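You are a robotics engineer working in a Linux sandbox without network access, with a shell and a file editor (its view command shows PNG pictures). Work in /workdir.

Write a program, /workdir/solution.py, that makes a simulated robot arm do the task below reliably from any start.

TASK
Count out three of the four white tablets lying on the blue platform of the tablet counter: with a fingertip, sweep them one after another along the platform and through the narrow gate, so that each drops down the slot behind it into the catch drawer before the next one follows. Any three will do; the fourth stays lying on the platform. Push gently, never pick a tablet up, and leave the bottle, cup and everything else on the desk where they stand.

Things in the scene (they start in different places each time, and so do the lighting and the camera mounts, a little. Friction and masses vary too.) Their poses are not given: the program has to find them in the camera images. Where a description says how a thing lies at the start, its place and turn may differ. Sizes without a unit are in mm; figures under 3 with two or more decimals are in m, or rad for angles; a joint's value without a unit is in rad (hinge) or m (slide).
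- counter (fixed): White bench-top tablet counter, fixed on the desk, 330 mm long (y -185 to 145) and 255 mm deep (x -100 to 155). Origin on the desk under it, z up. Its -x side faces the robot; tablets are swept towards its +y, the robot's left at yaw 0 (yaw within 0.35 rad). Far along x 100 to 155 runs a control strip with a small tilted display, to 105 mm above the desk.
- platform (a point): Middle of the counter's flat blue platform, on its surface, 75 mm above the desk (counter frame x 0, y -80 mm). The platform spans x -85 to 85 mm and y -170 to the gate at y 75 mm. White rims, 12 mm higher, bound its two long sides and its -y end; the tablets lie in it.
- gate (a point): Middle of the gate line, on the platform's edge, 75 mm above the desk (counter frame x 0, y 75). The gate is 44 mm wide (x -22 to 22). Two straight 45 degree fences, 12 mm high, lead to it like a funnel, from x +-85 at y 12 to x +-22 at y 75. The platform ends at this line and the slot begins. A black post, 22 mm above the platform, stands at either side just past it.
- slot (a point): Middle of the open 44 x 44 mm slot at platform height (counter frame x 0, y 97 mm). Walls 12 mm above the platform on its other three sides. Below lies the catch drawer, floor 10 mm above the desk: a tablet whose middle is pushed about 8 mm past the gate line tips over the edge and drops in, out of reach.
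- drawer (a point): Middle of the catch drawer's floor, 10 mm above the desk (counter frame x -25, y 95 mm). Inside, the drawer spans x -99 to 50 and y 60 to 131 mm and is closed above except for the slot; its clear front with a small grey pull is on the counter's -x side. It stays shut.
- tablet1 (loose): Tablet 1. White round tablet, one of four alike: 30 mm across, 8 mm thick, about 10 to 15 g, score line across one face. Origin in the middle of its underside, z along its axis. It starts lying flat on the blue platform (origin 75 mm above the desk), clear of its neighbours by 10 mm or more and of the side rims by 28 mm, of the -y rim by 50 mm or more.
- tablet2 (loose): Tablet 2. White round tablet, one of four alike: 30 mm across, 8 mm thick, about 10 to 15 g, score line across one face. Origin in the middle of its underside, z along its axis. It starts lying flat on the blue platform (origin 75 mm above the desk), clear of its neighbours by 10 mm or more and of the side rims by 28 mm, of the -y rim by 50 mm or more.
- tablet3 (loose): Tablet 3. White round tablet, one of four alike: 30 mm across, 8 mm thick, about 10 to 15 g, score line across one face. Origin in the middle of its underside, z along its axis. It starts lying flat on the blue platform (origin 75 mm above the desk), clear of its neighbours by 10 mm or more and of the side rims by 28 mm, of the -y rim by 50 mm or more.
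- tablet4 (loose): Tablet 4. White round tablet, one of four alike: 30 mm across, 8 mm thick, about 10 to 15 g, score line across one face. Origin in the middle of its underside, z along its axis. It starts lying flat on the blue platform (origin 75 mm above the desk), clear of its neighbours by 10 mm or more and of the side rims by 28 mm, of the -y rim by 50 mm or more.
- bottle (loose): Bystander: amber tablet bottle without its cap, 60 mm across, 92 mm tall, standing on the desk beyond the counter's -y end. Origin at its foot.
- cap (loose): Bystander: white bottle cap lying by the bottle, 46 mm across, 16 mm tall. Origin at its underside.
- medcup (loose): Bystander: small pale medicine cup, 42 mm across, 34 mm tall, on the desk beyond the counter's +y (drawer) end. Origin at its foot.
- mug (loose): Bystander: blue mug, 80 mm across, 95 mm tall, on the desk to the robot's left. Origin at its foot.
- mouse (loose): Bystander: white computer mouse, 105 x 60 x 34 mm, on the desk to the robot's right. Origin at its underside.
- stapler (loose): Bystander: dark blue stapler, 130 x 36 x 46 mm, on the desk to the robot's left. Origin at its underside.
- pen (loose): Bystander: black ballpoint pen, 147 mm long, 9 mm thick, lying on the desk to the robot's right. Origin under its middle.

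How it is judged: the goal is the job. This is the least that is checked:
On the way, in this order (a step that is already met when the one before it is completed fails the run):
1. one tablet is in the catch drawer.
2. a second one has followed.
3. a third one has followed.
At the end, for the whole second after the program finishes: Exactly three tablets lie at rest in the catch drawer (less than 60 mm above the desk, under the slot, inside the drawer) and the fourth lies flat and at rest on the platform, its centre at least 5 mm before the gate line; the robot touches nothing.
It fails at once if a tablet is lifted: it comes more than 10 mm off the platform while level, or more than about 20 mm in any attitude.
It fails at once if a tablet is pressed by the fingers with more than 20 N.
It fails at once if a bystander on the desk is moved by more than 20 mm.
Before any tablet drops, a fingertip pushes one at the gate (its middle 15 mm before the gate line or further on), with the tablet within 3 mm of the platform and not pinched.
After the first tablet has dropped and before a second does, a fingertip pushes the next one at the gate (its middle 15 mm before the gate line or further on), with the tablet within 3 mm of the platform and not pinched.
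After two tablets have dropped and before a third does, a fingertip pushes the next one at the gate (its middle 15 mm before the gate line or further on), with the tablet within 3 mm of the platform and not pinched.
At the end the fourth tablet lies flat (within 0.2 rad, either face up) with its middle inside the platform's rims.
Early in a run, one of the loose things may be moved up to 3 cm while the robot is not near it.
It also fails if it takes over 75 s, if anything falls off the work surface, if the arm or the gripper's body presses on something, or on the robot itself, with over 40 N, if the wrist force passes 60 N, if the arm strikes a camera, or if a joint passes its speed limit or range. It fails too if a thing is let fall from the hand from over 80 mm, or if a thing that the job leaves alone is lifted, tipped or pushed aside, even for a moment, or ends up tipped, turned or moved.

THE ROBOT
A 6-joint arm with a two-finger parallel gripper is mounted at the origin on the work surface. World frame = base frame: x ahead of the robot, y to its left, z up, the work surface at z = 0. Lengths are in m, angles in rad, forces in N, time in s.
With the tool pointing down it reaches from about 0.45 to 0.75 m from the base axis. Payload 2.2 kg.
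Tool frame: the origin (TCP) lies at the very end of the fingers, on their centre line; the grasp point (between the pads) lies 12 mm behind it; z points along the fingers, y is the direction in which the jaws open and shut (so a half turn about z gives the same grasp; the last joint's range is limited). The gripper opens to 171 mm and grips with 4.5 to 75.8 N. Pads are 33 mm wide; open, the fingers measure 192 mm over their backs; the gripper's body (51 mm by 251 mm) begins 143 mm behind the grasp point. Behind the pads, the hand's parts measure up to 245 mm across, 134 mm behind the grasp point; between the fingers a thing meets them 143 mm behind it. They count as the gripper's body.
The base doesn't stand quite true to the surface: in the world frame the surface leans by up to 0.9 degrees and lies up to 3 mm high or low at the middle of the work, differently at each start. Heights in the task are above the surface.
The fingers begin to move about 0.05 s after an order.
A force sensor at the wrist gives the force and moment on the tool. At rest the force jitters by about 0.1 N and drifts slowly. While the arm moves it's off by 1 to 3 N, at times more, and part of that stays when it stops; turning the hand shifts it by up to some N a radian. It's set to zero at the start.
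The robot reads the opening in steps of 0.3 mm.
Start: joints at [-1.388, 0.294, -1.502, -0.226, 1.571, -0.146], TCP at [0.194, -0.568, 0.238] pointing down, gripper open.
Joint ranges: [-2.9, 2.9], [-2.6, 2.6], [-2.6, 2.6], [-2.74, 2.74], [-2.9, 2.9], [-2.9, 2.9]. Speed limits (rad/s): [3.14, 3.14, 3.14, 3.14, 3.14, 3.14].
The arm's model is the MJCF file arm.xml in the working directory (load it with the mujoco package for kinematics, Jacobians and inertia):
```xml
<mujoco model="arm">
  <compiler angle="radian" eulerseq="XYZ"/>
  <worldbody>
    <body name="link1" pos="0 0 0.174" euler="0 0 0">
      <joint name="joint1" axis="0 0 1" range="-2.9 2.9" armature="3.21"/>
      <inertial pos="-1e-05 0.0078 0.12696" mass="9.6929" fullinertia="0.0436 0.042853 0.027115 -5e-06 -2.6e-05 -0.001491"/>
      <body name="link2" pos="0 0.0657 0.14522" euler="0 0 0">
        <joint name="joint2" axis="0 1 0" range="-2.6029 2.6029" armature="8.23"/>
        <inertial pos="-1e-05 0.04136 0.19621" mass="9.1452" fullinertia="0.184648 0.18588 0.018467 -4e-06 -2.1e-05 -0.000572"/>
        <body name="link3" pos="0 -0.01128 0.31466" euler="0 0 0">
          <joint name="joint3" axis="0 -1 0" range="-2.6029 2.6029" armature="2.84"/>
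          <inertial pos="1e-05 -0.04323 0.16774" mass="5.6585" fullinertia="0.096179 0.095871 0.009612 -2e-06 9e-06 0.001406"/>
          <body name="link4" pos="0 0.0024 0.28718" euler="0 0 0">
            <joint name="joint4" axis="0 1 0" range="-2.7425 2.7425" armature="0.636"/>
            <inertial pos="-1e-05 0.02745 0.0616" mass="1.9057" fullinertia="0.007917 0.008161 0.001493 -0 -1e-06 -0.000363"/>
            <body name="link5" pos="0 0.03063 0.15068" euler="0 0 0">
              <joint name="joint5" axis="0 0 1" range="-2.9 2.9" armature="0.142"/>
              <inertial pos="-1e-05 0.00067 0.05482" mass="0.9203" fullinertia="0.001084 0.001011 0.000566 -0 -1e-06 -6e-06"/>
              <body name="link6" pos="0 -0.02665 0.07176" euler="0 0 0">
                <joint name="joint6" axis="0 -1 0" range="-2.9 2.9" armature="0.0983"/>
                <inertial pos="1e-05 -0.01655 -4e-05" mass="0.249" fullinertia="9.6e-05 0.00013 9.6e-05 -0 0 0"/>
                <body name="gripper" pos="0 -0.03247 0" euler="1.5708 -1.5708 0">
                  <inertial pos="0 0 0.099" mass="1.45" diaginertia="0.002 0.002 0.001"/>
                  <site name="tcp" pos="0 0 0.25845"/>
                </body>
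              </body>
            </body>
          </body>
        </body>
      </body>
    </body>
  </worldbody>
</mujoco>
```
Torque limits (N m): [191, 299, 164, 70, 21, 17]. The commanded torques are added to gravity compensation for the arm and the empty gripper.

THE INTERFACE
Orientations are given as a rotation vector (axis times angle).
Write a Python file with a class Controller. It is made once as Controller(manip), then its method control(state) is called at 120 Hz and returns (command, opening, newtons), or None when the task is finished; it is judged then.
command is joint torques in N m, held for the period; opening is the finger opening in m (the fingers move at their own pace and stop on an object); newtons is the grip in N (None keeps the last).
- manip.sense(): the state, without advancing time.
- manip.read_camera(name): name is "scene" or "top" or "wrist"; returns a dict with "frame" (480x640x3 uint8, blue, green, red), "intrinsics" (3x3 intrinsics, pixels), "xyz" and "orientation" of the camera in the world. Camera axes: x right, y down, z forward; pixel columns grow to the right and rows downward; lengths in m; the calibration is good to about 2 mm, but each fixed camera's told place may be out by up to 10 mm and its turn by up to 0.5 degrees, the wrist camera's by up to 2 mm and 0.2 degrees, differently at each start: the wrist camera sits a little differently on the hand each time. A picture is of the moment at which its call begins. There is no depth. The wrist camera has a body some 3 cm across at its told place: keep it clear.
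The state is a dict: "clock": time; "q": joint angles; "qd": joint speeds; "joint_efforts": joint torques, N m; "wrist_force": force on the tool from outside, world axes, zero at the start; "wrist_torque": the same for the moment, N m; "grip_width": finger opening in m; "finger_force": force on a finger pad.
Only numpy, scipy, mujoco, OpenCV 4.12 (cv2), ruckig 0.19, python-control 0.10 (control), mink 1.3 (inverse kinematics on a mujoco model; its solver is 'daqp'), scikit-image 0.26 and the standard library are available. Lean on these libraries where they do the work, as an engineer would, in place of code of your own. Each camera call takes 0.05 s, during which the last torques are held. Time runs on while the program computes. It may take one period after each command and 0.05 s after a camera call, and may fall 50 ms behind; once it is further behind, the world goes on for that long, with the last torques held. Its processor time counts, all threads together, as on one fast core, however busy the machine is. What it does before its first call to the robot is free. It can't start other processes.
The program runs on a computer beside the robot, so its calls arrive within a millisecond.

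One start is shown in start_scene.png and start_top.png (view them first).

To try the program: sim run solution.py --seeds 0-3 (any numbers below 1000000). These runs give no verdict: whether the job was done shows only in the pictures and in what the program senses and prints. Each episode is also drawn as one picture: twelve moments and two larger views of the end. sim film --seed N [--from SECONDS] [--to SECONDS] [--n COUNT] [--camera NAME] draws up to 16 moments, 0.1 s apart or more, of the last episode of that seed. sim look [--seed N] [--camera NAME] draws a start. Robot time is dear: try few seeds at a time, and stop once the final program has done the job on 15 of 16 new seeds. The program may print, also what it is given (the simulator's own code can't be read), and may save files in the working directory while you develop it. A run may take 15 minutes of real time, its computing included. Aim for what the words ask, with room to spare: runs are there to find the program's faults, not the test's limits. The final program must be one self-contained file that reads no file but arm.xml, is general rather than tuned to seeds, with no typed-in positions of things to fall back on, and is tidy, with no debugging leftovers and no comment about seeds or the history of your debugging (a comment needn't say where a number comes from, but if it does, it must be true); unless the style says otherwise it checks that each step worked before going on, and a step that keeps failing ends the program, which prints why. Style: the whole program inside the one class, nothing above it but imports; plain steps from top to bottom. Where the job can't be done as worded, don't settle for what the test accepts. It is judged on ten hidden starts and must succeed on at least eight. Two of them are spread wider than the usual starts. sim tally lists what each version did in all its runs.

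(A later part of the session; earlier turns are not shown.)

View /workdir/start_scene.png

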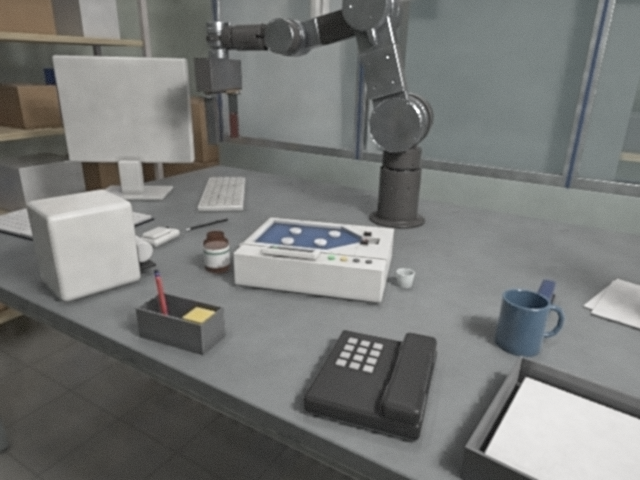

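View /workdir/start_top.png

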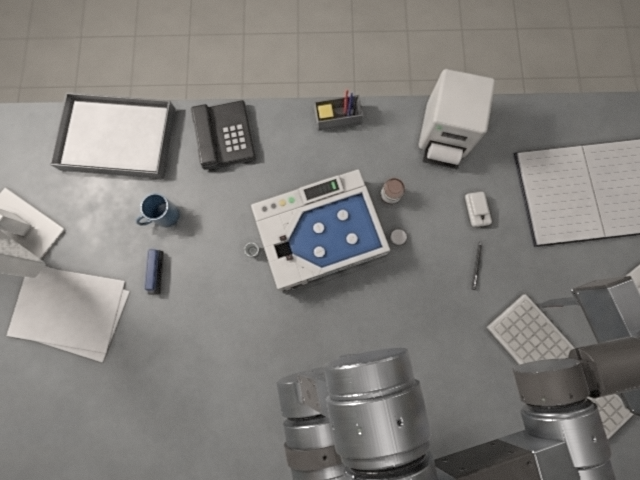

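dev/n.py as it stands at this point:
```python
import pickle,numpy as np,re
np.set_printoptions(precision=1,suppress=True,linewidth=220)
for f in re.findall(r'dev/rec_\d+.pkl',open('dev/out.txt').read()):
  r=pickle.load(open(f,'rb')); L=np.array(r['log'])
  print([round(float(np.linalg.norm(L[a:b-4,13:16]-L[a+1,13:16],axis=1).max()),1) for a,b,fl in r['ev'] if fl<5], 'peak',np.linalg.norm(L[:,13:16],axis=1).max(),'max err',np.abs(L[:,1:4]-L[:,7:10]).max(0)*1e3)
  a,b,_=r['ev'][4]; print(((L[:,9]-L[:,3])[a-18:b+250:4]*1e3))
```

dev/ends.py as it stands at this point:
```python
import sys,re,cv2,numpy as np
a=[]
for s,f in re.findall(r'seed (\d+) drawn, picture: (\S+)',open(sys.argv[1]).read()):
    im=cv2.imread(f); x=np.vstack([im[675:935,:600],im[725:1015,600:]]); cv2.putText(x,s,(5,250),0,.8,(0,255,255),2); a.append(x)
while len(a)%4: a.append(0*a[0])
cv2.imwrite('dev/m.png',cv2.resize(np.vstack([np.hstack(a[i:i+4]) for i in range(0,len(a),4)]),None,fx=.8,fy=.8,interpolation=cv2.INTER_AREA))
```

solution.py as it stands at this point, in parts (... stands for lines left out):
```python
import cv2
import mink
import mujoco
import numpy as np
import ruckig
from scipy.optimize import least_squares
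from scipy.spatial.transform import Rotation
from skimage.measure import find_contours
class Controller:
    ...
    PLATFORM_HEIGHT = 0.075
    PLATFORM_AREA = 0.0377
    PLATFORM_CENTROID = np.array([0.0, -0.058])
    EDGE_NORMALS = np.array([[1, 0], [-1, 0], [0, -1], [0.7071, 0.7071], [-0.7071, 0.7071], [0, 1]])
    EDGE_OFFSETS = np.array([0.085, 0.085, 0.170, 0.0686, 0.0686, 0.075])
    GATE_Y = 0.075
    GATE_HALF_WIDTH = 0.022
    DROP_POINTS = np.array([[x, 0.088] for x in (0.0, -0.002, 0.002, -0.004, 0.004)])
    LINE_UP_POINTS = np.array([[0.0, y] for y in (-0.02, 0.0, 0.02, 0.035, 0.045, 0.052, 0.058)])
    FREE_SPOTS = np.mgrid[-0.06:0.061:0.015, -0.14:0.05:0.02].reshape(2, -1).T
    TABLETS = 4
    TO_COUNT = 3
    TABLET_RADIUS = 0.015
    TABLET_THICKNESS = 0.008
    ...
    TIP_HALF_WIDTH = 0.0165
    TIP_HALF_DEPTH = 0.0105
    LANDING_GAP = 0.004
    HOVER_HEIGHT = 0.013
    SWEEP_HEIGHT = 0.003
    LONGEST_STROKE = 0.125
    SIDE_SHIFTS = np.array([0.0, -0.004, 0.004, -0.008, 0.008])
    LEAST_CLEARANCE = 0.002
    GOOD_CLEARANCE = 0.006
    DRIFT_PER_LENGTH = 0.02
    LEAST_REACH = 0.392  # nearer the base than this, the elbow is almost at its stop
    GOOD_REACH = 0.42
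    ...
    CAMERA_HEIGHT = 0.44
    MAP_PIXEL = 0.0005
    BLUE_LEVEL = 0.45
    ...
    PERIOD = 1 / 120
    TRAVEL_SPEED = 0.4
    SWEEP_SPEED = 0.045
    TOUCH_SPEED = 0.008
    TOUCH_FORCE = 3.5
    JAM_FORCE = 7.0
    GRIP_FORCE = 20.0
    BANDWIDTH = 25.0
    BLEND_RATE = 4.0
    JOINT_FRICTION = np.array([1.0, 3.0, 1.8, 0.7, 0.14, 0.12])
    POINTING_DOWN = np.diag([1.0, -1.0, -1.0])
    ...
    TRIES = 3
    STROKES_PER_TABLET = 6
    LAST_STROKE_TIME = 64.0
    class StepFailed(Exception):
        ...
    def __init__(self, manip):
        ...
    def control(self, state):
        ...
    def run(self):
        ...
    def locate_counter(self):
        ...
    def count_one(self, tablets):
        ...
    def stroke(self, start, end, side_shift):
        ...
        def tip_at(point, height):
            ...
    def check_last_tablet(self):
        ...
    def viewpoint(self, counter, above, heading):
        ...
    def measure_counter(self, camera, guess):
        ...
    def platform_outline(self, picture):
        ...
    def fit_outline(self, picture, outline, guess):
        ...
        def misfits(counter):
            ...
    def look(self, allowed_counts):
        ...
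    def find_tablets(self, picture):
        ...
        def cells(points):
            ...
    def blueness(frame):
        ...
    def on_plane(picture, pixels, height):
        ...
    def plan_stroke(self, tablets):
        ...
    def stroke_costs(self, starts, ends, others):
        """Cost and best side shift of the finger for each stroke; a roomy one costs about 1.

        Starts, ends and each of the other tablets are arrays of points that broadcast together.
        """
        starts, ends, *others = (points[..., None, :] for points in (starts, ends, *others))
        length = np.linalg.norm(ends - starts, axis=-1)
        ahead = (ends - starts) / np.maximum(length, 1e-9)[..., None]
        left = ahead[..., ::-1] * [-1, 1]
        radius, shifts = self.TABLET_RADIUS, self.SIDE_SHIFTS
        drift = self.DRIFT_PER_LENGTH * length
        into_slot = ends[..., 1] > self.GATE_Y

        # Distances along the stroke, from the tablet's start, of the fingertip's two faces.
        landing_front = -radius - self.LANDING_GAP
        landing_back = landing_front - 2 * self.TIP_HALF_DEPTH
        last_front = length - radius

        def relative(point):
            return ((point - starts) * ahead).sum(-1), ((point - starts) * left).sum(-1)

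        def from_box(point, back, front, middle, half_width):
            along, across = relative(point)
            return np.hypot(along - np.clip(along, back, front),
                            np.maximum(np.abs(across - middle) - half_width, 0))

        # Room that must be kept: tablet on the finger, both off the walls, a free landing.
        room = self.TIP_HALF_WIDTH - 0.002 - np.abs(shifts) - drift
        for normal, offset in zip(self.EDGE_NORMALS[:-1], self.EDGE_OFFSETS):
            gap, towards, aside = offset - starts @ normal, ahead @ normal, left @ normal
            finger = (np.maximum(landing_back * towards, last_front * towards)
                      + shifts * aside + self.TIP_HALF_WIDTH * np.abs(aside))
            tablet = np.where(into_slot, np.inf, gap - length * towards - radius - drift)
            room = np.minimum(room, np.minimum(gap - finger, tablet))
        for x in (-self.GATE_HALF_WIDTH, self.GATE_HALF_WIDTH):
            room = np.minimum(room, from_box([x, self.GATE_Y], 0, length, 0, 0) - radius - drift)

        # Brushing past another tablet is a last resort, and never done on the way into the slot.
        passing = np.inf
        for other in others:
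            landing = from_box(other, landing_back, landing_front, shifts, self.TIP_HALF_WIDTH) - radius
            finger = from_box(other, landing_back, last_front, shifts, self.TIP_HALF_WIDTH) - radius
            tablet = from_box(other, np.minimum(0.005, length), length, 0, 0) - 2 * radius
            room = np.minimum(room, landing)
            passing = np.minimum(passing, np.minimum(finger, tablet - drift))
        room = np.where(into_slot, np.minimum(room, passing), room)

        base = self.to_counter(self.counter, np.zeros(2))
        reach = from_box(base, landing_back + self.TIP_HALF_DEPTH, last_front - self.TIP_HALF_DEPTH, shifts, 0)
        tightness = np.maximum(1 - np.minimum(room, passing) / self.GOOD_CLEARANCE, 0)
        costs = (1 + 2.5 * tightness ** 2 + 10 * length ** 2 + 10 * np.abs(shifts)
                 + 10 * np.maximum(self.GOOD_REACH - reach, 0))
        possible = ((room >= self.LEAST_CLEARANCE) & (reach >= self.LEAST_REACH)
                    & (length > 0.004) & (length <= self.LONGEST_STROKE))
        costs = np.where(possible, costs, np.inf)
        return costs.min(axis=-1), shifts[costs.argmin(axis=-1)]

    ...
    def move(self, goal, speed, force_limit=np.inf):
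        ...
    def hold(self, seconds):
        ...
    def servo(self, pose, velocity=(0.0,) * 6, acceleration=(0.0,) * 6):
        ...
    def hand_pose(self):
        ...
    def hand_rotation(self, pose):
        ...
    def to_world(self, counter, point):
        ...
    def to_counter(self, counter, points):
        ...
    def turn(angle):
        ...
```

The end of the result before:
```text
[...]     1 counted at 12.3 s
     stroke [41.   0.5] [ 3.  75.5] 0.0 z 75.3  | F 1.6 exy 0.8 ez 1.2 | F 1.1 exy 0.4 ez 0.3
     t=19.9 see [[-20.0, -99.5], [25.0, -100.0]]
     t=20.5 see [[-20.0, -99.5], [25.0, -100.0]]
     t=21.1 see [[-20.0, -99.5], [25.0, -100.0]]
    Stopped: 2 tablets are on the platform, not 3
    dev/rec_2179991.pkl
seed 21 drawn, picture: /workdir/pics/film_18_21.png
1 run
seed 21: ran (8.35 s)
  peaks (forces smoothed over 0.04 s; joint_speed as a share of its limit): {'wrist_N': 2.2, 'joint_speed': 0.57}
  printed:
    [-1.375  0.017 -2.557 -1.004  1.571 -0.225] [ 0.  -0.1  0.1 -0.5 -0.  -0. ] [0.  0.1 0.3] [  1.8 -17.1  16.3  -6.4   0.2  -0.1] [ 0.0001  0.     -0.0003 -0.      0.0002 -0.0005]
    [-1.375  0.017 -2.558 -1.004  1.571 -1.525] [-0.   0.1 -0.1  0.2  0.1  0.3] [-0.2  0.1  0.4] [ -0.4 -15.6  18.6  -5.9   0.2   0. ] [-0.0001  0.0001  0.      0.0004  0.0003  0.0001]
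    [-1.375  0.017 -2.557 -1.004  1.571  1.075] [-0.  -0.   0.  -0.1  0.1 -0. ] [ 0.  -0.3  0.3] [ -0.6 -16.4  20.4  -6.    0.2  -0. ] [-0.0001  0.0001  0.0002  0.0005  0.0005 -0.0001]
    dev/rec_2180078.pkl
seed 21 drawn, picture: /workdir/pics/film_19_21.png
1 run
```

```bash
cd /workdir; sed -i 's/1 + 2.5 \* tightness/1 + 20 * tightness/' solution.py; python dev/plansim.py
cat solution.py dev/wrap.py > dev/dbg.py
cat dev/dbg.py - > dev/fault.py <<'E'

Dbg=Controller
class Controller(Dbg):
    n=0
    def stroke(s,a,b,sh):
        s.n+=1
        if s.n==2: b=np.array([.003,.072])   # leave it on the brink, off centre
        if s.n==4: a=a+(b-a)/np.linalg.norm(b-a)*.028   # land on top of the tablet
        yield from super().stroke(a,b,sh)
E
sim run dev/fault.py --seeds 21 | tee dev/out.txt; python -c "
import pickle,numpy as np,re
r=pickle.load(open(re.findall(r'dev/rec_\d+.pkl',open('dev/out.txt').read())[0],'rb')); L=np.array(r['log'])
print([np.linalg.norm(L[a:b+30,13:16],axis=1).max().round(1) for a,b,f in r['ev'] if f<5])"
```

```text
grid 0.45 Counter({6: 132, 7: 16, 5: 2}) touch 0 0.038158704000000654 0.0199157938008753
moved 0.45 Counter({6: 112, 7: 28, 5: 7, 8: 2, 9: 1}) touch 0 0.03861073600000253 0.01950190364762932
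uniform 0.45 Counter({6: 80, 7: 44, 8: 13, 5: 13}) touch 0 0.03660476200000318 0.019138210117032397
grid 0.43 Counter({6: 111, 7: 27, 8: 5, 'fail': 3, 5: 3, 9: 1}) touch 0 0.037298523000004025 0.01937284529860353
[[-34.0, -1.0], [27.0, -15.0], [-35.0, -102.0], [27.0, -72.0]] [[-35.0, -102.0]]
grid 0.41 Counter({6: 75, 7: 28, 8: 19, 'fail': 13, 9: 11, 5: 3, 10: 1}) touch 7 0.035468661000010115 0.019041465463738496
seed 21: ran (59.62 s)
  peaks (forces smoothed over 0.04 s; joint_speed as a share of its limit): {'wrist_N': 7.08, 'joint_speed': 0.58}
  printed:
    fit [ 0.5135  0.1165  0.075  -0.2928] 0.38
    fit [ 0.5008  0.1066  0.0799 -0.2874] 0.25
    fit [ 0.5024  0.1077  0.0789 -0.2872] 0.28
    camerr [ 1.3 -0.2  0.   0. ]
     t=4.9 see [[-20.0, -99.5], [41.0, 0.5], [25.0, -100.0], [-28.0, 9.5]]
     stroke [-28.    9.5] [ 0. 52.] 0.0 z 76.2  | F 1.9 exy 0.7 ez 0.5 | F 1.1 exy 0.4 ez 0.1
     t=11.7 see [[-20.0, -99.5], [25.0, -100.0], [-0.5, 51.5], [41.0, 0.5]]
     stroke [-0.5 51.5] [ 3. 72.] 0.0 z 75.5  | F 1.0 exy 0.8 ez 1.0 | F 1.3 exy 0.5 ez 0.1
     t=17.9 see [[-20.0, -99.5], [25.0, -100.0], [41.0, 0.5], [3.0, 70.5]]
     stroke [ 3.  70.5] [-2. 88.] 4.0 z 75.2  | F 2.4 exy 0.8 ez 1.1 | F 1.2 exy 0.5 ez 0.2
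     t=24.1 see [[25.0, -100.0], [-20.0, -99.5], [41.0, 0.5]]
    1 counted at 24.1 s
    The fingertip met something above the platform; looking again.
     stroke [23.6 22.4] [ 0. 52.] 0.0 z 75.2  | F 3.5 exy 0.8 ez 1.1
     t=27.7 see [[-20.0, -99.5], [25.0, -100.0], [41.0, 0.5]]
     stroke [41.   0.5] [ 0. 52.] 0.0 z 75.2  | F 3.2 exy 0.7 ez 1.1 | F 0.9 exy 0.5 ez 0.1
     t=34.6 see [[0.0, 51.5], [25.0, -100.0], [-20.0, -99.5]]
     stroke [ 0.  51.5] [ 0. 88.] 0.0 z 75.4  | F 0.8 exy 0.8 ez 1.0 | F 1.0 exy 0.5 ez 0.1
     t=41.0 see [[-20.0, -99.5], [25.0, -100.0]]
    2 counted at 41.0 s
     stroke [-20.  -99.5] [ 0. 20.] 0.0 z 77.2  | F 0.5 exy 0.8 ez 0.4 | F 0.9 exy 0.3 ez 0.1
     t=48.8 see [[25.0, -100.0], [0.0, 19.5]]
     stroke [ 0.  19.5] [ 0. 88.] 0.0 z 75.8  | F 1.6 exy 0.8 ez 0.9 | F 1.1 exy 0.5 ez 0.1
     t=56.1 see [[25.0, -100.0]]
    3 counted at 56.1 s
     t=58.3 see [[25.0, -100.0]]
    Done: three tablets went down the slot and one lies on the platform.
    dev/rec_2181701.pkl
seed 21 drawn, picture: /workdir/pics/film_20_21.png
1 run
[np.float64(14.9), np.float64(10.0), np.float64(9.1), np.float64(4.8), np.float64(10.3), np.float64(9.3), np.float64(11.7), np.float64(9.9)]
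```

```bash
cd /workdir; sed -i 's/1 + 20 \* tightness/1 + 12 * tightness/' solution.py; python dev/plansim.py; cat solution.py; awk 'length>110' solution.py
```

```text
grid 0.45 Counter({6: 137, 5: 11, 7: 2}) touch 0 0.033855528999999995 0.018226348075196415
moved 0.45 Counter({6: 128, 7: 13, 5: 8, 8: 1}) touch 0 0.03335009899999619 0.018039344304299886
uniform 0.45 Counter({6: 91, 5: 36, 7: 23}) touch 0 0.03397437999999653 0.018184704593010206
grid 0.43 Counter({6: 135, 7: 8, 5: 7}) touch 0 0.038759925999997336 0.01920677707214181
grid 0.41 Counter({6: 99, 7: 27, 'fail': 13, 5: 7, 8: 4}) touch 3 0.037068910999991544 0.019184981666666507
import cv2
import mink
import mujoco
import numpy as np
import ruckig
from scipy.optimize import least_squares
from scipy.spatial.transform import Rotation
from skimage.measure import find_contours


class Controller:
    """Counts three tablets into the drawer with the back of one fingertip, jaws shut.

    The job is a loop: look, plan one straight stroke, make it. Steps that take time are
    generators that yield one torque command per period.

    A hand pose is (x, y, z, roll, pitch, yaw) in the world; zero angles point it straight down.
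    A counter pose is (x, y, z, yaw) of the counter's origin, raised to the platform's surface.
    Tablets and strokes are (x, y) in the counter's frame. Lengths are in metres.
    """

    # The counter. A point p is on the platform where EDGE_NORMALS @ p <= EDGE_OFFSETS;
    # the edges are three rims, two fences and, last, the gate line.
    PLATFORM_HEIGHT = 0.075
    PLATFORM_AREA = 0.0377
    PLATFORM_CENTROID = np.array([0.0, -0.058])
    EDGE_NORMALS = np.array([[1, 0], [-1, 0], [0, -1], [0.7071, 0.7071], [-0.7071, 0.7071], [0, 1]])
    EDGE_OFFSETS = np.array([0.085, 0.085, 0.170, 0.0686, 0.0686, 0.075])
    GATE_Y = 0.075
    GATE_HALF_WIDTH = 0.022
    DROP_POINTS = np.array([[x, 0.088] for x in (0.0, -0.002, 0.002, -0.004, 0.004)])
    LINE_UP_POINTS = np.array([[0.0, y] for y in (-0.02, 0.0, 0.02, 0.035, 0.045, 0.052, 0.058)])
    FREE_SPOTS = np.mgrid[-0.06:0.061:0.015, -0.14:0.05:0.02].reshape(2, -1).T
    TABLETS = 4
    TO_COUNT = 3
    TABLET_RADIUS = 0.015
    TABLET_THICKNESS = 0.008

    # The shut fingers and their strokes.
    TIP_HALF_WIDTH = 0.0165
    TIP_HALF_DEPTH = 0.0105
    LANDING_GAP = 0.004
    HOVER_HEIGHT = 0.013
    SWEEP_HEIGHT = 0.003
    LONGEST_STROKE = 0.125
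    SIDE_SHIFTS = np.array([0.0, -0.004, 0.004, -0.008, 0.008])
    LEAST_CLEARANCE = 0.002
    GOOD_CLEARANCE = 0.006
    DRIFT_PER_LENGTH = 0.02
    LEAST_REACH = 0.392  # nearer the base than this, the elbow is almost at its stop
    GOOD_REACH = 0.42

    # Looking.
    CAMERA_HEIGHT = 0.44
    MAP_PIXEL = 0.0005
    BLUE_LEVEL = 0.45

    # Moving.
    PERIOD = 1 / 120
    TRAVEL_SPEED = 0.4
    SWEEP_SPEED = 0.045
    TOUCH_SPEED = 0.008
    TOUCH_FORCE = 3.5
    JAM_FORCE = 7.0
    GRIP_FORCE = 20.0
    BANDWIDTH = 25.0
    BLEND_RATE = 4.0
    JOINT_FRICTION = np.array([1.0, 3.0, 1.8, 0.7, 0.14, 0.12])
    POINTING_DOWN = np.diag([1.0, -1.0, -1.0])

    # Giving up.
    TRIES = 3
    STROKES_PER_TABLET = 6
    LAST_STROKE_TIME = 64.0

    class StepFailed(Exception):
        """A step did not work and trying again has not helped."""

    def __init__(self, manip):
        self.manip = manip
        self.model = mujoco.MjModel.from_xml_path("arm.xml")
        self.measured = mujoco.MjData(self.model)
        self.wanted = mink.Configuration(self.model)
        self.hand_task = mink.FrameTask("tcp", "site", position_cost=1.0, orientation_cost=1.0)
        self.joint_limits = [mink.ConfigurationLimit(self.model)]
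        self.error_sum = np.zeros(6)
        self.blended_q = None
        self.state = None
        self.pose = None
        self.counter = None
        self.counter_as_seen = None
        self.platform_z = None
        self.look_pose = None
        self.steps = self.run()

    def control(self, state):
        # The joints are springy and q follows the links' wobble. Feeding that back would excite it,
        # so the servo's stiffness acts on the integral of qd, drawn slowly towards q.
        if self.state is None:
            self.blended_q = np.array(state["q"])
        else:
            elapsed = state["clock"] - self.state["clock"]
            self.blended_q += elapsed * (state["qd"] + self.state["qd"]) / 2
            self.blended_q += min(1.0, self.BLEND_RATE * elapsed) * (state["q"] - self.blended_q)
        self.state = state
        self.measured.qpos[:] = state["q"]
        mujoco.mj_forward(self.model, self.measured)
        torques = next(self.steps, None)
        return None if torques is None else (torques, 0.0, self.GRIP_FORCE)

    # ---------------------------------------------------------------- the job

    def run(self):
        self.pose = self.hand_pose()
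        self.wanted.update(np.array(self.state["q"]))
        try:
            yield from self.locate_counter()
            tablets = yield from self.look(allowed_counts=[self.TABLETS])
            for count in range(1, self.TO_COUNT + 1):
                tablets = yield from self.count_one(tablets)
                print(f"{count} counted at {self.state['clock']:.1f} s")
            yield from self.check_last_tablet()
            print("Done: three tablets went down the slot and one lies on the platform.")
        except self.StepFailed as reason:
            print(f"Stopped: {reason}")

    def locate_counter(self):
        """Find the counter from above, then measure it twice with the wrist camera."""
        rough = yield from self.measure_counter("top", None)

        # The wrist camera's mounting error turns with the hand, so two views
        # a quarter turn apart tell it from the counter's place.
        yield from self.move(self.viewpoint(rough, [0.0, -0.090], -np.pi / 2), self.TRAVEL_SPEED)
        first = yield from self.measure_counter("wrist", rough)
        first_turn = self.turn(self.pose[5])
        self.look_pose = self.viewpoint(first, [0.010, -0.050], 0.0)
        yield from self.move(self.look_pose, self.TRAVEL_SPEED)
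        second = yield from self.measure_counter("wrist", first)
        second_turn = self.turn(self.pose[5])
        shift = self.to_world(second, self.PLATFORM_CENTROID) - self.to_world(first, self.PLATFORM_CENTROID)
        camera_error = second_turn @ np.linalg.solve(second_turn - first_turn, shift)
        if np.linalg.norm(camera_error) > 0.010:
            raise self.StepFailed("the two wrist views disagree about where the counter is")

        # Pictures from the look pose are read with the pose as seen; the hand uses the corrected one.
        self.counter_as_seen = second
        self.counter = second - np.r_[camera_error, 0.0, 0.0]
        self.platform_z = max(second[2], self.PLATFORM_HEIGHT)  # errs high until the first touch

    def count_one(self, tablets):
        """Make strokes until one tablet has gone down the slot; return those that are left."""
        before = len(tablets)
        for _ in range(self.STROKES_PER_TABLET):
            if self.state["clock"] > self.LAST_STROKE_TIME:
                raise self.StepFailed("no time is left for another stroke")
            start, end, side_shift = yield from self.plan_stroke(tablets)
            yield from self.stroke(start, end, side_shift)
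            into_slot = end[1] > self.GATE_Y
            tablets = yield from self.look([before, before - 1] if into_slot else [before])
            if len(tablets) < before:
                return tablets
        raise self.StepFailed(f"no tablet dropped in {self.STROKES_PER_TABLET} strokes")

    def stroke(self, start, end, side_shift):
        """Touch down behind the tablet at start, push it straight to end and lift off."""
        ahead = (end - start) / np.linalg.norm(end - start)
        left = np.array([-ahead[1], ahead[0]])
        tip_offset = side_shift * left - (self.TABLET_RADIUS + self.TIP_HALF_DEPTH) * ahead
        landing = start + tip_offset - self.LANDING_GAP * ahead
        heading = np.arctan2(-ahead[0], ahead[1])
        heading = (heading + np.pi / 2) % np.pi - np.pi / 2  # either finger's back will do

        def tip_at(point, height):
            xy = self.to_world(self.counter, point)
            return np.r_[xy, self.platform_z + height, 0.0, 0.0, self.counter[3] + heading]

        yield from self.move(tip_at(landing, self.HOVER_HEIGHT), self.TRAVEL_SPEED)
        yield from self.hold(0.15)
        touched = yield from self.move(tip_at(landing, -0.010), self.TOUCH_SPEED, self.TOUCH_FORCE)
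        if not touched:
            print("The fingertip did not find the platform; looking again.")
        elif self.pose[2] > self.platform_z + 0.7 * self.TABLET_THICKNESS:
            print("The fingertip met something above the platform; looking again.")
        else:
            self.platform_z = self.pose[2]
            yield from self.move(tip_at(landing, self.SWEEP_HEIGHT), self.SWEEP_SPEED)
            yield from self.hold(0.1)
            goal = tip_at(end + tip_offset, self.SWEEP_HEIGHT)
            if (yield from self.move(goal, self.SWEEP_SPEED, self.JAM_FORCE)):
                print("The stroke met resistance; looking again.")
            step_back = -0.003 * self.turn(self.counter[3]) @ ahead
            yield from self.move(self.pose + np.r_[step_back, np.zeros(4)], self.SWEEP_SPEED)
        yield from self.move(self.pose + [0, 0, 0.025, 0, 0, 0], self.TRAVEL_SPEED)
        yield from self.move(self.look_pose, self.TRAVEL_SPEED)

    def check_last_tablet(self):
        """Let the dropped tablets settle and check the one that stays."""
        yield from self.hold(2.0)
        tablets = yield from self.look([self.TABLETS - self.TO_COUNT])
        if tablets[0, 1] > self.GATE_Y - 0.005:
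            raise self.StepFailed("the last tablet lies too near the gate")

    # ---------------------------------------------------------------- seeing

    def viewpoint(self, counter, above, heading):
        """The hand pose that holds the wrist camera over a point of the platform."""
        hand = self.hand_pose()
        camera = self.manip.read_camera("wrist")["xyz"]
        mount = self.hand_rotation(hand).T @ (camera - hand[:3])
        pose = np.r_[self.to_world(counter, above), counter[2] + self.CAMERA_HEIGHT,
                     0.0, 0.0, counter[3] + heading]
        pose[:3] -= self.hand_rotation(pose) @ mount
        return pose

    def measure_counter(self, camera, guess):
        """Fit the platform's known outline to the blue patch that a camera sees."""
        for _ in range(self.TRIES):
            yield from self.hold(0.2)
            picture = self.manip.read_camera(camera)
            outline = self.platform_outline(picture)
            yield from self.hold(0.05)
            if outline is None:
                continue
            counter, misfit = self.fit_outline(picture, outline, guess)
            yield from self.hold(0.05)
            if misfit < (0.007 if guess is None else 0.0015):
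                return counter
        raise self.StepFailed(f"the {camera} camera does not show the blue platform")

    def platform_outline(self, picture):
        """Pixels round the blue patch whose area is most like the platform's, or None."""
        blueness = self.blueness(picture["frame"])
        mask = (blueness > self.BLUE_LEVEL).astype(np.uint8)
        mask = cv2.morphologyEx(mask, cv2.MORPH_OPEN, np.ones((3, 3), np.uint8))
        patches, _ = cv2.findContours(mask, cv2.RETR_EXTERNAL, cv2.CHAIN_APPROX_SIMPLE)
        best, least_error = None, 0.5 * self.PLATFORM_AREA
        for patch in patches:
            if len(patch) < 6:
                continue
            corners = self.on_plane(picture, patch[:, 0], self.PLATFORM_HEIGHT)
            error = abs(cv2.contourArea(corners.astype(np.float32)) - self.PLATFORM_AREA)
            if error < least_error:
                best, least_error = patch, error
        if best is None:
            return None
        region = cv2.drawContours(np.zeros_like(mask), [best], 0, 1, cv2.FILLED)
        blueness *= cv2.dilate(region, np.ones((5, 5), np.uint8))
        outline = max(find_contours(blueness, self.BLUE_LEVEL), key=len)
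        return outline[::max(1, len(outline) // 200), ::-1]

    def fit_outline(self, picture, outline, guess):
        """The counter pose that best explains the outline, and the median misfit."""
        def misfits(counter):
            points = self.on_plane(picture, outline, counter[2])
            return (self.to_counter(counter, points) @ self.EDGE_NORMALS.T - self.EDGE_OFFSETS).max(axis=1)

        if guess is not None:
            fit = least_squares(misfits, guess, loss="cauchy", f_scale=0.001, max_nfev=30)
            return fit.x, np.median(np.abs(fit.fun))

        # From far away the height cannot be told, so it is taken as given.
        middle = self.on_plane(picture, outline, self.PLATFORM_HEIGHT).mean(axis=0)
        fit = least_squares(lambda v: misfits(np.insert(v, 2, self.PLATFORM_HEIGHT)),
                            np.r_[middle - self.PLATFORM_CENTROID, 0.0],
                            loss="soft_l1", f_scale=0.003, max_nfev=30)
        return np.insert(fit.x, 2, self.PLATFORM_HEIGHT), np.median(np.abs(fit.fun))

    def look(self, allowed_counts):
        """The tablets on the platform, seen from the look pose."""
        for _ in range(self.TRIES):
            yield from self.hold(0.15)
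            tablets = self.find_tablets(self.manip.read_camera("wrist"))
            if len(tablets) in allowed_counts:
                return tablets
            yield from self.hold(0.4)
        raise self.StepFailed(f"{len(tablets)} tablets are on the platform, not {allowed_counts[0]}")

    def find_tablets(self, picture):
        """Redraw the picture as a map of the platform and match a disc to what is not blue."""
        xs = np.arange(-0.085, 0.085, self.MAP_PIXEL)
        ys = np.arange(-0.170, 0.085, self.MAP_PIXEL)
        size = (len(xs), len(ys))

        def cells(points):
            return (np.asarray(points) - [xs[0], ys[0]]) / self.MAP_PIXEL

        seen = self.counter_as_seen
        pixels = np.float32([[0, 0], [640, 0], [640, 480], [0, 480]])
        points = self.on_plane(picture, pixels, seen[2] + self.TABLET_THICKNESS / 2)
        points = self.to_counter(seen, points)
        warp = cv2.getPerspectiveTransform(pixels, np.float32(cells(points)))
        blueness = cv2.warpPerspective(self.blueness(picture["frame"]), warp, size,
                                       borderValue=self.BLUE_LEVEL)

        # +1 on a tablet, -1 on blue, 0 at and beyond the platform's edges.
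        evidence = np.clip(1 - blueness / self.BLUE_LEVEL, -1, 1)
        for (nx, ny), offset in zip(self.EDGE_NORMALS, self.EDGE_OFFSETS):
            evidence[nx * xs > (offset - 0.002 - ny * ys)[:, None]] = 0
        radius = round(self.TABLET_RADIUS / self.MAP_PIXEL)
        disc = cv2.circle(np.zeros((2 * radius + 9,) * 2, np.float32), (radius + 4,) * 2, radius, 1, -1)
        disc = cv2.GaussianBlur(disc / disc.sum(), (0, 0), 2)
        match = cv2.filter2D(evidence, -1, disc, borderType=cv2.BORDER_CONSTANT)

        tablets = []
        while True:
            _, score, _, cell = cv2.minMaxLoc(match)
            if score < 0.22:
                return np.array(tablets)
            tablets.append([xs[cell[0]], ys[cell[1]]])
            cv2.circle(match, cell, round(1.8 * radius), -1, -1)

    @staticmethod
    def blueness(frame):
        """Each pixel's colour on a scale from the picture's own white (0) to its blue (1)."""
        blue, _, red = cv2.split(cv2.GaussianBlur(frame.astype(np.float32), (3, 3), 0.6))
        brightness = blue + red + 20
        tint = (blue - red) / brightness
        some_tints, some_brightness = tint[::4, ::4], brightness[::4, ::4]
        white = np.median(some_tints[some_brightness >= np.percentile(some_brightness, 95)])
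        blues = some_tints[some_tints > white + 0.12]
        return (tint - white) / (np.median(blues) - white if blues.size else 1)

    @staticmethod
    def on_plane(picture, pixels, height):
        """World (x, y) where the pixels' rays meet a level plane."""
        rays = np.c_[pixels, np.ones(len(pixels))] @ np.linalg.inv(picture["intrinsics"]).T
        rays = Rotation.from_rotvec(picture["orientation"]).apply(rays)
        eye = np.asarray(picture["xyz"])
        return eye[:2] + rays[:, :2] * (height - eye[2]) / rays[:, 2:]

    # ---------------------------------------------------------------- planning

    def plan_stroke(self, tablets):
        """The first stroke (start, end, side shift) of the cheapest way to drop any one tablet.

        The way ends with a stroke through the gate. Before that the tablet may be lined up
        with the gate, and before that any tablet may be moved to a free spot.
        """
        ends = np.vstack([self.DROP_POINTS, self.LINE_UP_POINTS, self.FREE_SPOTS])
        options = []
        for moved, start in enumerate(tablets):
            costs, side_shifts = self.stroke_costs(start, ends, np.delete(tablets, moved, axis=0))
            layout = list(tablets)
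            layout[moved] = ends[:, None]
            remaining = np.inf
            for index, tablet in enumerate(layout):
                others = layout[:index] + layout[index + 1:]
                direct = self.stroke_costs(tablet, self.DROP_POINTS, others)[0]
                lined_up = (self.stroke_costs(tablet, self.LINE_UP_POINTS, others)[0]
                            + self.stroke_costs(self.LINE_UP_POINTS, self.DROP_POINTS[0], others)[0])
                remaining = np.minimum(remaining, np.minimum(direct.min(axis=-1), lined_up.min(axis=-1)))
                yield self.servo(self.pose)
            costs += np.where(ends[:, 1] > self.GATE_Y, 0.0, remaining)
            best = costs.argmin()
            options.append((costs[best], start, ends[best], side_shifts[best]))
        cost, start, end, side_shift = min(options, key=lambda option: option[0])
        if not np.isfinite(cost):
            raise self.StepFailed("the fingertip has no room or reach to bring any tablet to the gate")
        return start, end, side_shift

    def stroke_costs(self, starts, ends, others):
        """Cost and best side shift of the finger for each stroke; a roomy one costs about 1.

        Starts, ends and each of the other tablets are arrays of points that broadcast together.
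        """
        starts, ends, *others = (points[..., None, :] for points in (starts, ends, *others))
        length = np.linalg.norm(ends - starts, axis=-1)
        ahead = (ends - starts) / np.maximum(length, 1e-9)[..., None]
        left = ahead[..., ::-1] * [-1, 1]
        radius, shifts = self.TABLET_RADIUS, self.SIDE_SHIFTS
        drift = self.DRIFT_PER_LENGTH * length
        into_slot = ends[..., 1] > self.GATE_Y

        # Distances along the stroke, from the tablet's start, of the fingertip's two faces.
        landing_front = -radius - self.LANDING_GAP
        landing_back = landing_front - 2 * self.TIP_HALF_DEPTH
        last_front = length - radius

        def relative(point):
            return ((point - starts) * ahead).sum(-1), ((point - starts) * left).sum(-1)

        def from_box(point, back, front, middle, half_width):
            along, across = relative(point)
            return np.hypot(along - np.clip(along, back, front),
                            np.maximum(np.abs(across - middle) - half_width, 0))

        # Room that must be kept: tablet on the finger, both off the walls, a free landing.
        room = self.TIP_HALF_WIDTH - 0.002 - np.abs(shifts) - drift
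        for normal, offset in zip(self.EDGE_NORMALS[:-1], self.EDGE_OFFSETS):
            gap, towards, aside = offset - starts @ normal, ahead @ normal, left @ normal
            finger = (np.maximum(landing_back * towards, last_front * towards)
                      + shifts * aside + self.TIP_HALF_WIDTH * np.abs(aside))
            tablet = np.where(into_slot, np.inf, gap - length * towards - radius - drift)
            room = np.minimum(room, np.minimum(gap - finger, tablet))
        for x in (-self.GATE_HALF_WIDTH, self.GATE_HALF_WIDTH):
            room = np.minimum(room, from_box([x, self.GATE_Y], 0, length, 0, 0) - radius - drift)

        # Brushing past another tablet is a last resort, and never done on the way into the slot.
        passing = np.inf
        for other in others:
            landing = from_box(other, landing_back, landing_front, shifts, self.TIP_HALF_WIDTH) - radius
            finger = from_box(other, landing_back, last_front, shifts, self.TIP_HALF_WIDTH) - radius
            tablet = from_box(other, np.minimum(0.005, length), length, 0, 0) - 2 * radius
            room = np.minimum(room, landing)
            passing = np.minimum(passing, np.minimum(finger, tablet - drift))
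        room = np.where(into_slot, np.minimum(room, passing), room)

        base = self.to_counter(self.counter, np.zeros(2))
        reach = from_box(base, landing_back + self.TIP_HALF_DEPTH, last_front - self.TIP_HALF_DEPTH, shifts, 0)
        tightness = np.maximum(1 - np.minimum(room, passing) / self.GOOD_CLEARANCE, 0)
        costs = (1 + 12 * tightness ** 2 + 10 * length ** 2 + 10 * np.abs(shifts)
                 + 10 * np.maximum(self.GOOD_REACH - reach, 0))
        possible = ((room >= self.LEAST_CLEARANCE) & (reach >= self.LEAST_REACH)
                    & (length > 0.004) & (length <= self.LONGEST_STROKE))
        costs = np.where(possible, costs, np.inf)
        return costs.min(axis=-1), shifts[costs.argmin(axis=-1)]

    # ---------------------------------------------------------------- moving

    def move(self, goal, speed, force_limit=np.inf):
        """Move the hand in a straight line; stop and return True if the force limit is met."""
        request = ruckig.InputParameter(6)
        request.current_position = self.pose.tolist()
        request.target_position = goal.tolist()
        request.max_velocity = [speed] * 3 + [1.8] * 3
        request.max_acceleration = [min(1.2, 6 * speed)] * 3 + [5.0] * 3
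        request.max_jerk = [min(8.0, 80 * speed)] * 3 + [30.0] * 3
        request.synchronization = ruckig.Synchronization.Phase
        path = ruckig.Trajectory(6)
        ruckig.Ruckig(6).calculate(request, path)

        yield self.servo(self.pose)
        began = self.state["clock"]
        resting_force = np.array(self.state["wrist_force"])
        while self.state["clock"] - began < path.duration:
            if np.linalg.norm(self.state["wrist_force"] - resting_force) > force_limit:
                self.pose[:3] = self.hand_pose()[:3]
                return True
            self.pose, velocity, acceleration = map(np.array, path.at_time(self.state["clock"] - began))
            yield self.servo(self.pose, velocity, acceleration)
        self.pose = goal.copy()
        return False

    def hold(self, seconds):
        for _ in range(round(seconds / self.PERIOD)):
            yield self.servo(self.pose)

    def servo(self, pose, velocity=(0.0,) * 6, acceleration=(0.0,) * 6):
        """Joint torques that follow a hand pose: inverse kinematics, then inertia-scaled PID."""
        rotation = mink.SO3.from_matrix(self.hand_rotation(pose))
        self.hand_task.set_target(mink.SE3.from_rotation_and_translation(rotation, pose[:3]))
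        for _ in range(2):
            step = mink.solve_ik(self.wanted, [self.hand_task], 1.0, "daqp", 1e-6, limits=self.joint_limits)
            self.wanted.integrate_inplace(step, 1.0)
        jacobian = np.zeros((6, 6))
        mujoco.mj_jacSite(self.model, self.wanted.data, jacobian[:3], jacobian[3:], 0)
        qd, qdd = np.linalg.solve(jacobian, np.c_[velocity, acceleration]).T

        self.error_sum += (self.wanted.q - self.state["q"]) * self.PERIOD
        w = self.BANDWIDTH
        qdd = (qdd + 1.7 * w * (qd - self.state["qd"]) + w ** 2 * (self.wanted.q - self.blended_q)
               + 0.15 * w ** 3 * self.error_sum)
        torques = np.zeros(6)
        mujoco.mj_mulM(self.model, self.measured, torques, qdd)
        return torques + self.JOINT_FRICTION * np.tanh(qd / 0.005)

    # ---------------------------------------------------------------- frames

    def hand_pose(self):
        rotation = self.measured.site_xmat[0].reshape(3, 3) @ self.POINTING_DOWN
        return np.r_[self.measured.site_xpos[0], Rotation.from_matrix(rotation).as_euler("XYZ")]

    def hand_rotation(self, pose):
        return Rotation.from_euler("XYZ", pose[3:]).as_matrix() @ self.POINTING_DOWN

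    def to_world(self, counter, point):
        return counter[:2] + self.turn(counter[3]) @ point

    def to_counter(self, counter, points):
        return (points - counter[:2]) @ self.turn(counter[3])

    @staticmethod
    def turn(angle):
        return np.array([[np.cos(angle), -np.sin(angle)], [np.sin(angle), np.cos(angle)]])
        reach = from_box(base, landing_back + self.TIP_HALF_DEPTH, last_front - self.TIP_HALF_DEPTH, shifts, 0)
```

```bash
cd /workdir; python - <<'E'
s=open('solution.py').read()
def rep(a,b):
    global s
    assert s.count(a)==1,a
    s=s.replace(a,b)
rep("""        reach = from_box(base, landing_back + self.TIP_HALF_DEPTH, last_front - self.TIP_HALF_DEPTH, shifts, 0)
""","""        reach = from_box(base, landing_back + self.TIP_HALF_DEPTH, last_front - self.TIP_HALF_DEPTH,
                         shifts, 0)
""")
rep("""    Tablets and strokes are (x, y) in the counter's frame. Lengths are in metres.
""","""    Tablets and strokes are (x, y) in the counter's frame. A side shift sets the fingertip
    off-centre behind a tablet, to the left, to make room. Lengths are in metres.
""")
open('solution.py','w').write(s)
E
sim run solution.py --seeds 2000-2007 > dev/f1.txt; grep -v "drawn\|printed\|[12] counted" dev/f1.txt; python dev/ends.py dev/f1.txt
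```

View /workdir/dev/m.png

```text
seed 2000: ran (50.39 s, 0.14 s of it while the program computed)
  peaks (forces smoothed over 0.04 s; joint_speed as a share of its limit): {'wrist_N': 6.69, 'joint_speed': 0.6}
    3 counted at 46.8 s
    Done: three tablets went down the slot and one lies on the platform.
seed 2001: ran (49.85 s)
  peaks (forces smoothed over 0.04 s; joint_speed as a share of its limit): {'wrist_N': 5.03, 'joint_speed': 0.62}
    3 counted at 46.3 s
    Done: three tablets went down the slot and one lies on the platform.
seed 2002: ran (50.63 s, 0.14 s of it while the program computed)
  peaks (forces smoothed over 0.04 s; joint_speed as a share of its limit): {'wrist_N': 4.79, 'joint_speed': 0.6}
    3 counted at 47.1 s
    Done: three tablets went down the slot and one lies on the platform.
seed 2003: ran (50.18 s)
  peaks (forces smoothed over 0.04 s; joint_speed as a share of its limit): {'wrist_N': 7.23, 'joint_speed': 0.62}
    3 counted at 46.6 s
    Done: three tablets went down the slot and one lies on the platform.
seed 2004: ran (50.0 s)
  peaks (forces smoothed over 0.04 s; joint_speed as a share of its limit): {'wrist_N': 5.41, 'joint_speed': 0.62}
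    3 counted at 46.5 s
    Done: three tablets went down the slot and one lies on the platform.
seed 2005: ran (49.88 s)
  peaks (forces smoothed over 0.04 s; joint_speed as a share of its limit): {'wrist_N': 6.08, 'joint_speed': 0.62}
    3 counted at 46.3 s
    Done: three tablets went down the slot and one lies on the platform.
seed 2006: ran (49.99 s)
  peaks (forces smoothed over 0.04 s; joint_speed as a share of its limit): {'wrist_N': 9.45, 'joint_speed': 0.61}
    3 counted at 46.4 s
    Done: three tablets went down the slot and one lies on the platform.
seed 2007: ran (49.95 s, 0.07 s of it while the program computed)
  peaks (forces smoothed over 0.04 s; joint_speed as a share of its limit): {'wrist_N': 8.54, 'joint_speed': 0.63}
    3 counted at 46.4 s
    Done: three tablets went down the slot and one lies on the platform.
8 run
```

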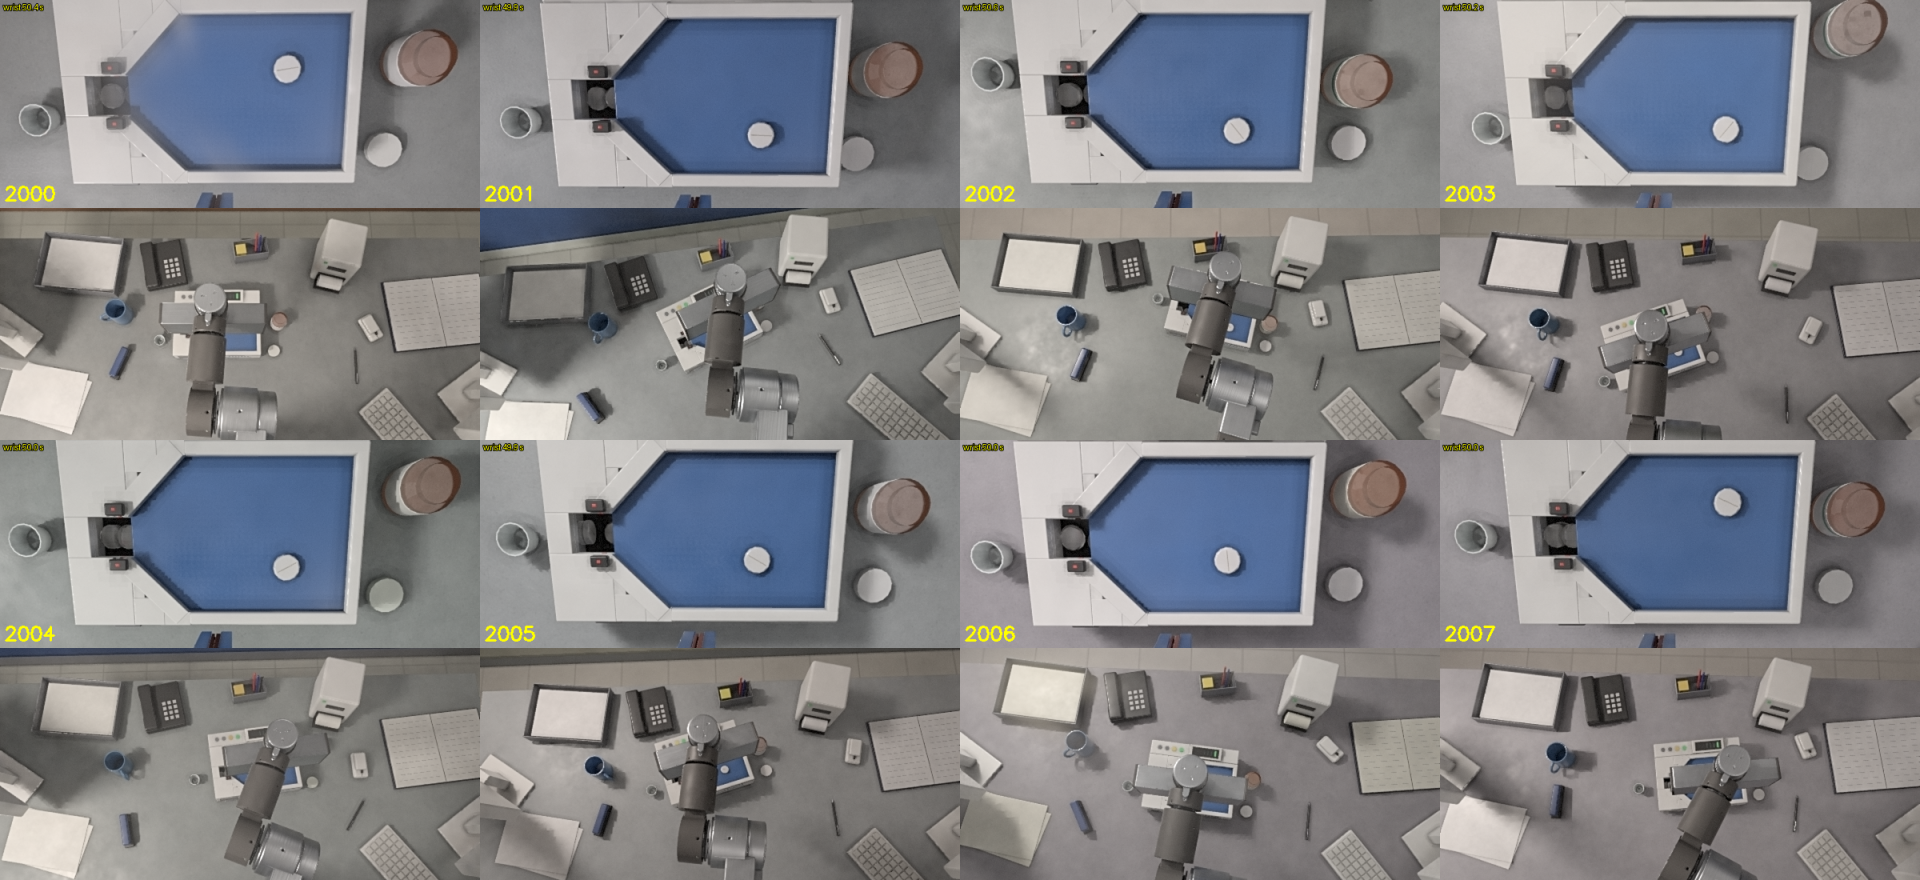

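```bash
cd /workdir; cat > dev/g.py <<'E'
import sys,re,numpy as np,cv2
sys.path.insert(0,'.')
from solution import Controller as C
a=[]
for s,f in re.findall(r'seed (\d+) drawn, picture: (\S+)',open('dev/f1.txt').read()):
    if s in('2000','2003','2001'):
        im=cv2.imread(f)[675:,:600]; b=C.blueness(im)
        print(s,np.round(cv2.blur(b,(5,5))[[40,120,190]][:,170:430:20],2))
        a.append(np.vstack([im[:260],cv2.applyColorMap(np.clip(b[:260]*200,0,255).astype(np.uint8),cv2.COLORMAP_JET)]))
cv2.imwrite('dev/m.png',np.hstack(a))
E
python dev/g.py
```

View /workdir/dev/m.png

```text
2000 [[0.01 0.02 0.54 0.6  0.93 1.02 1.04 1.04 1.05 1.05 1.04 1.05 1.06]
 [0.71 0.9  0.97 1.03 1.09 1.12 1.12 1.11 1.12 1.1  1.08 1.04 0.99]
 [0.   0.01 0.26 0.75 0.81 0.77 0.83 0.98 1.01 0.99 0.97 0.92 0.87]]
2001 [[ 0.    0.    0.01  0.91  0.98  1.01  1.01  1.02  1.03  1.03  1.02  1.03
   1.03]
 [ 0.62  0.92  0.95  0.97  0.98  0.99  1.    1.02  1.02  1.02  1.01  1.01
   1.01]
 [-0.   -0.    0.28  0.99  1.    1.02  1.03  1.01  0.99  0.95  0.94  0.91
   0.88]]
2003 [[-0.01  0.    0.08  0.62  0.9   0.92  0.96  0.98  1.    1.01  1.    1.
   0.99]
 [ 0.83  0.91  0.94  1.    1.01  1.02  1.04  1.04  1.06  1.06  1.06  1.06
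   1.04]
 [ 0.    0.01  0.39  0.92  0.98  1.03  1.04  1.02  0.99  1.    1.    1.
   0.99]]
```

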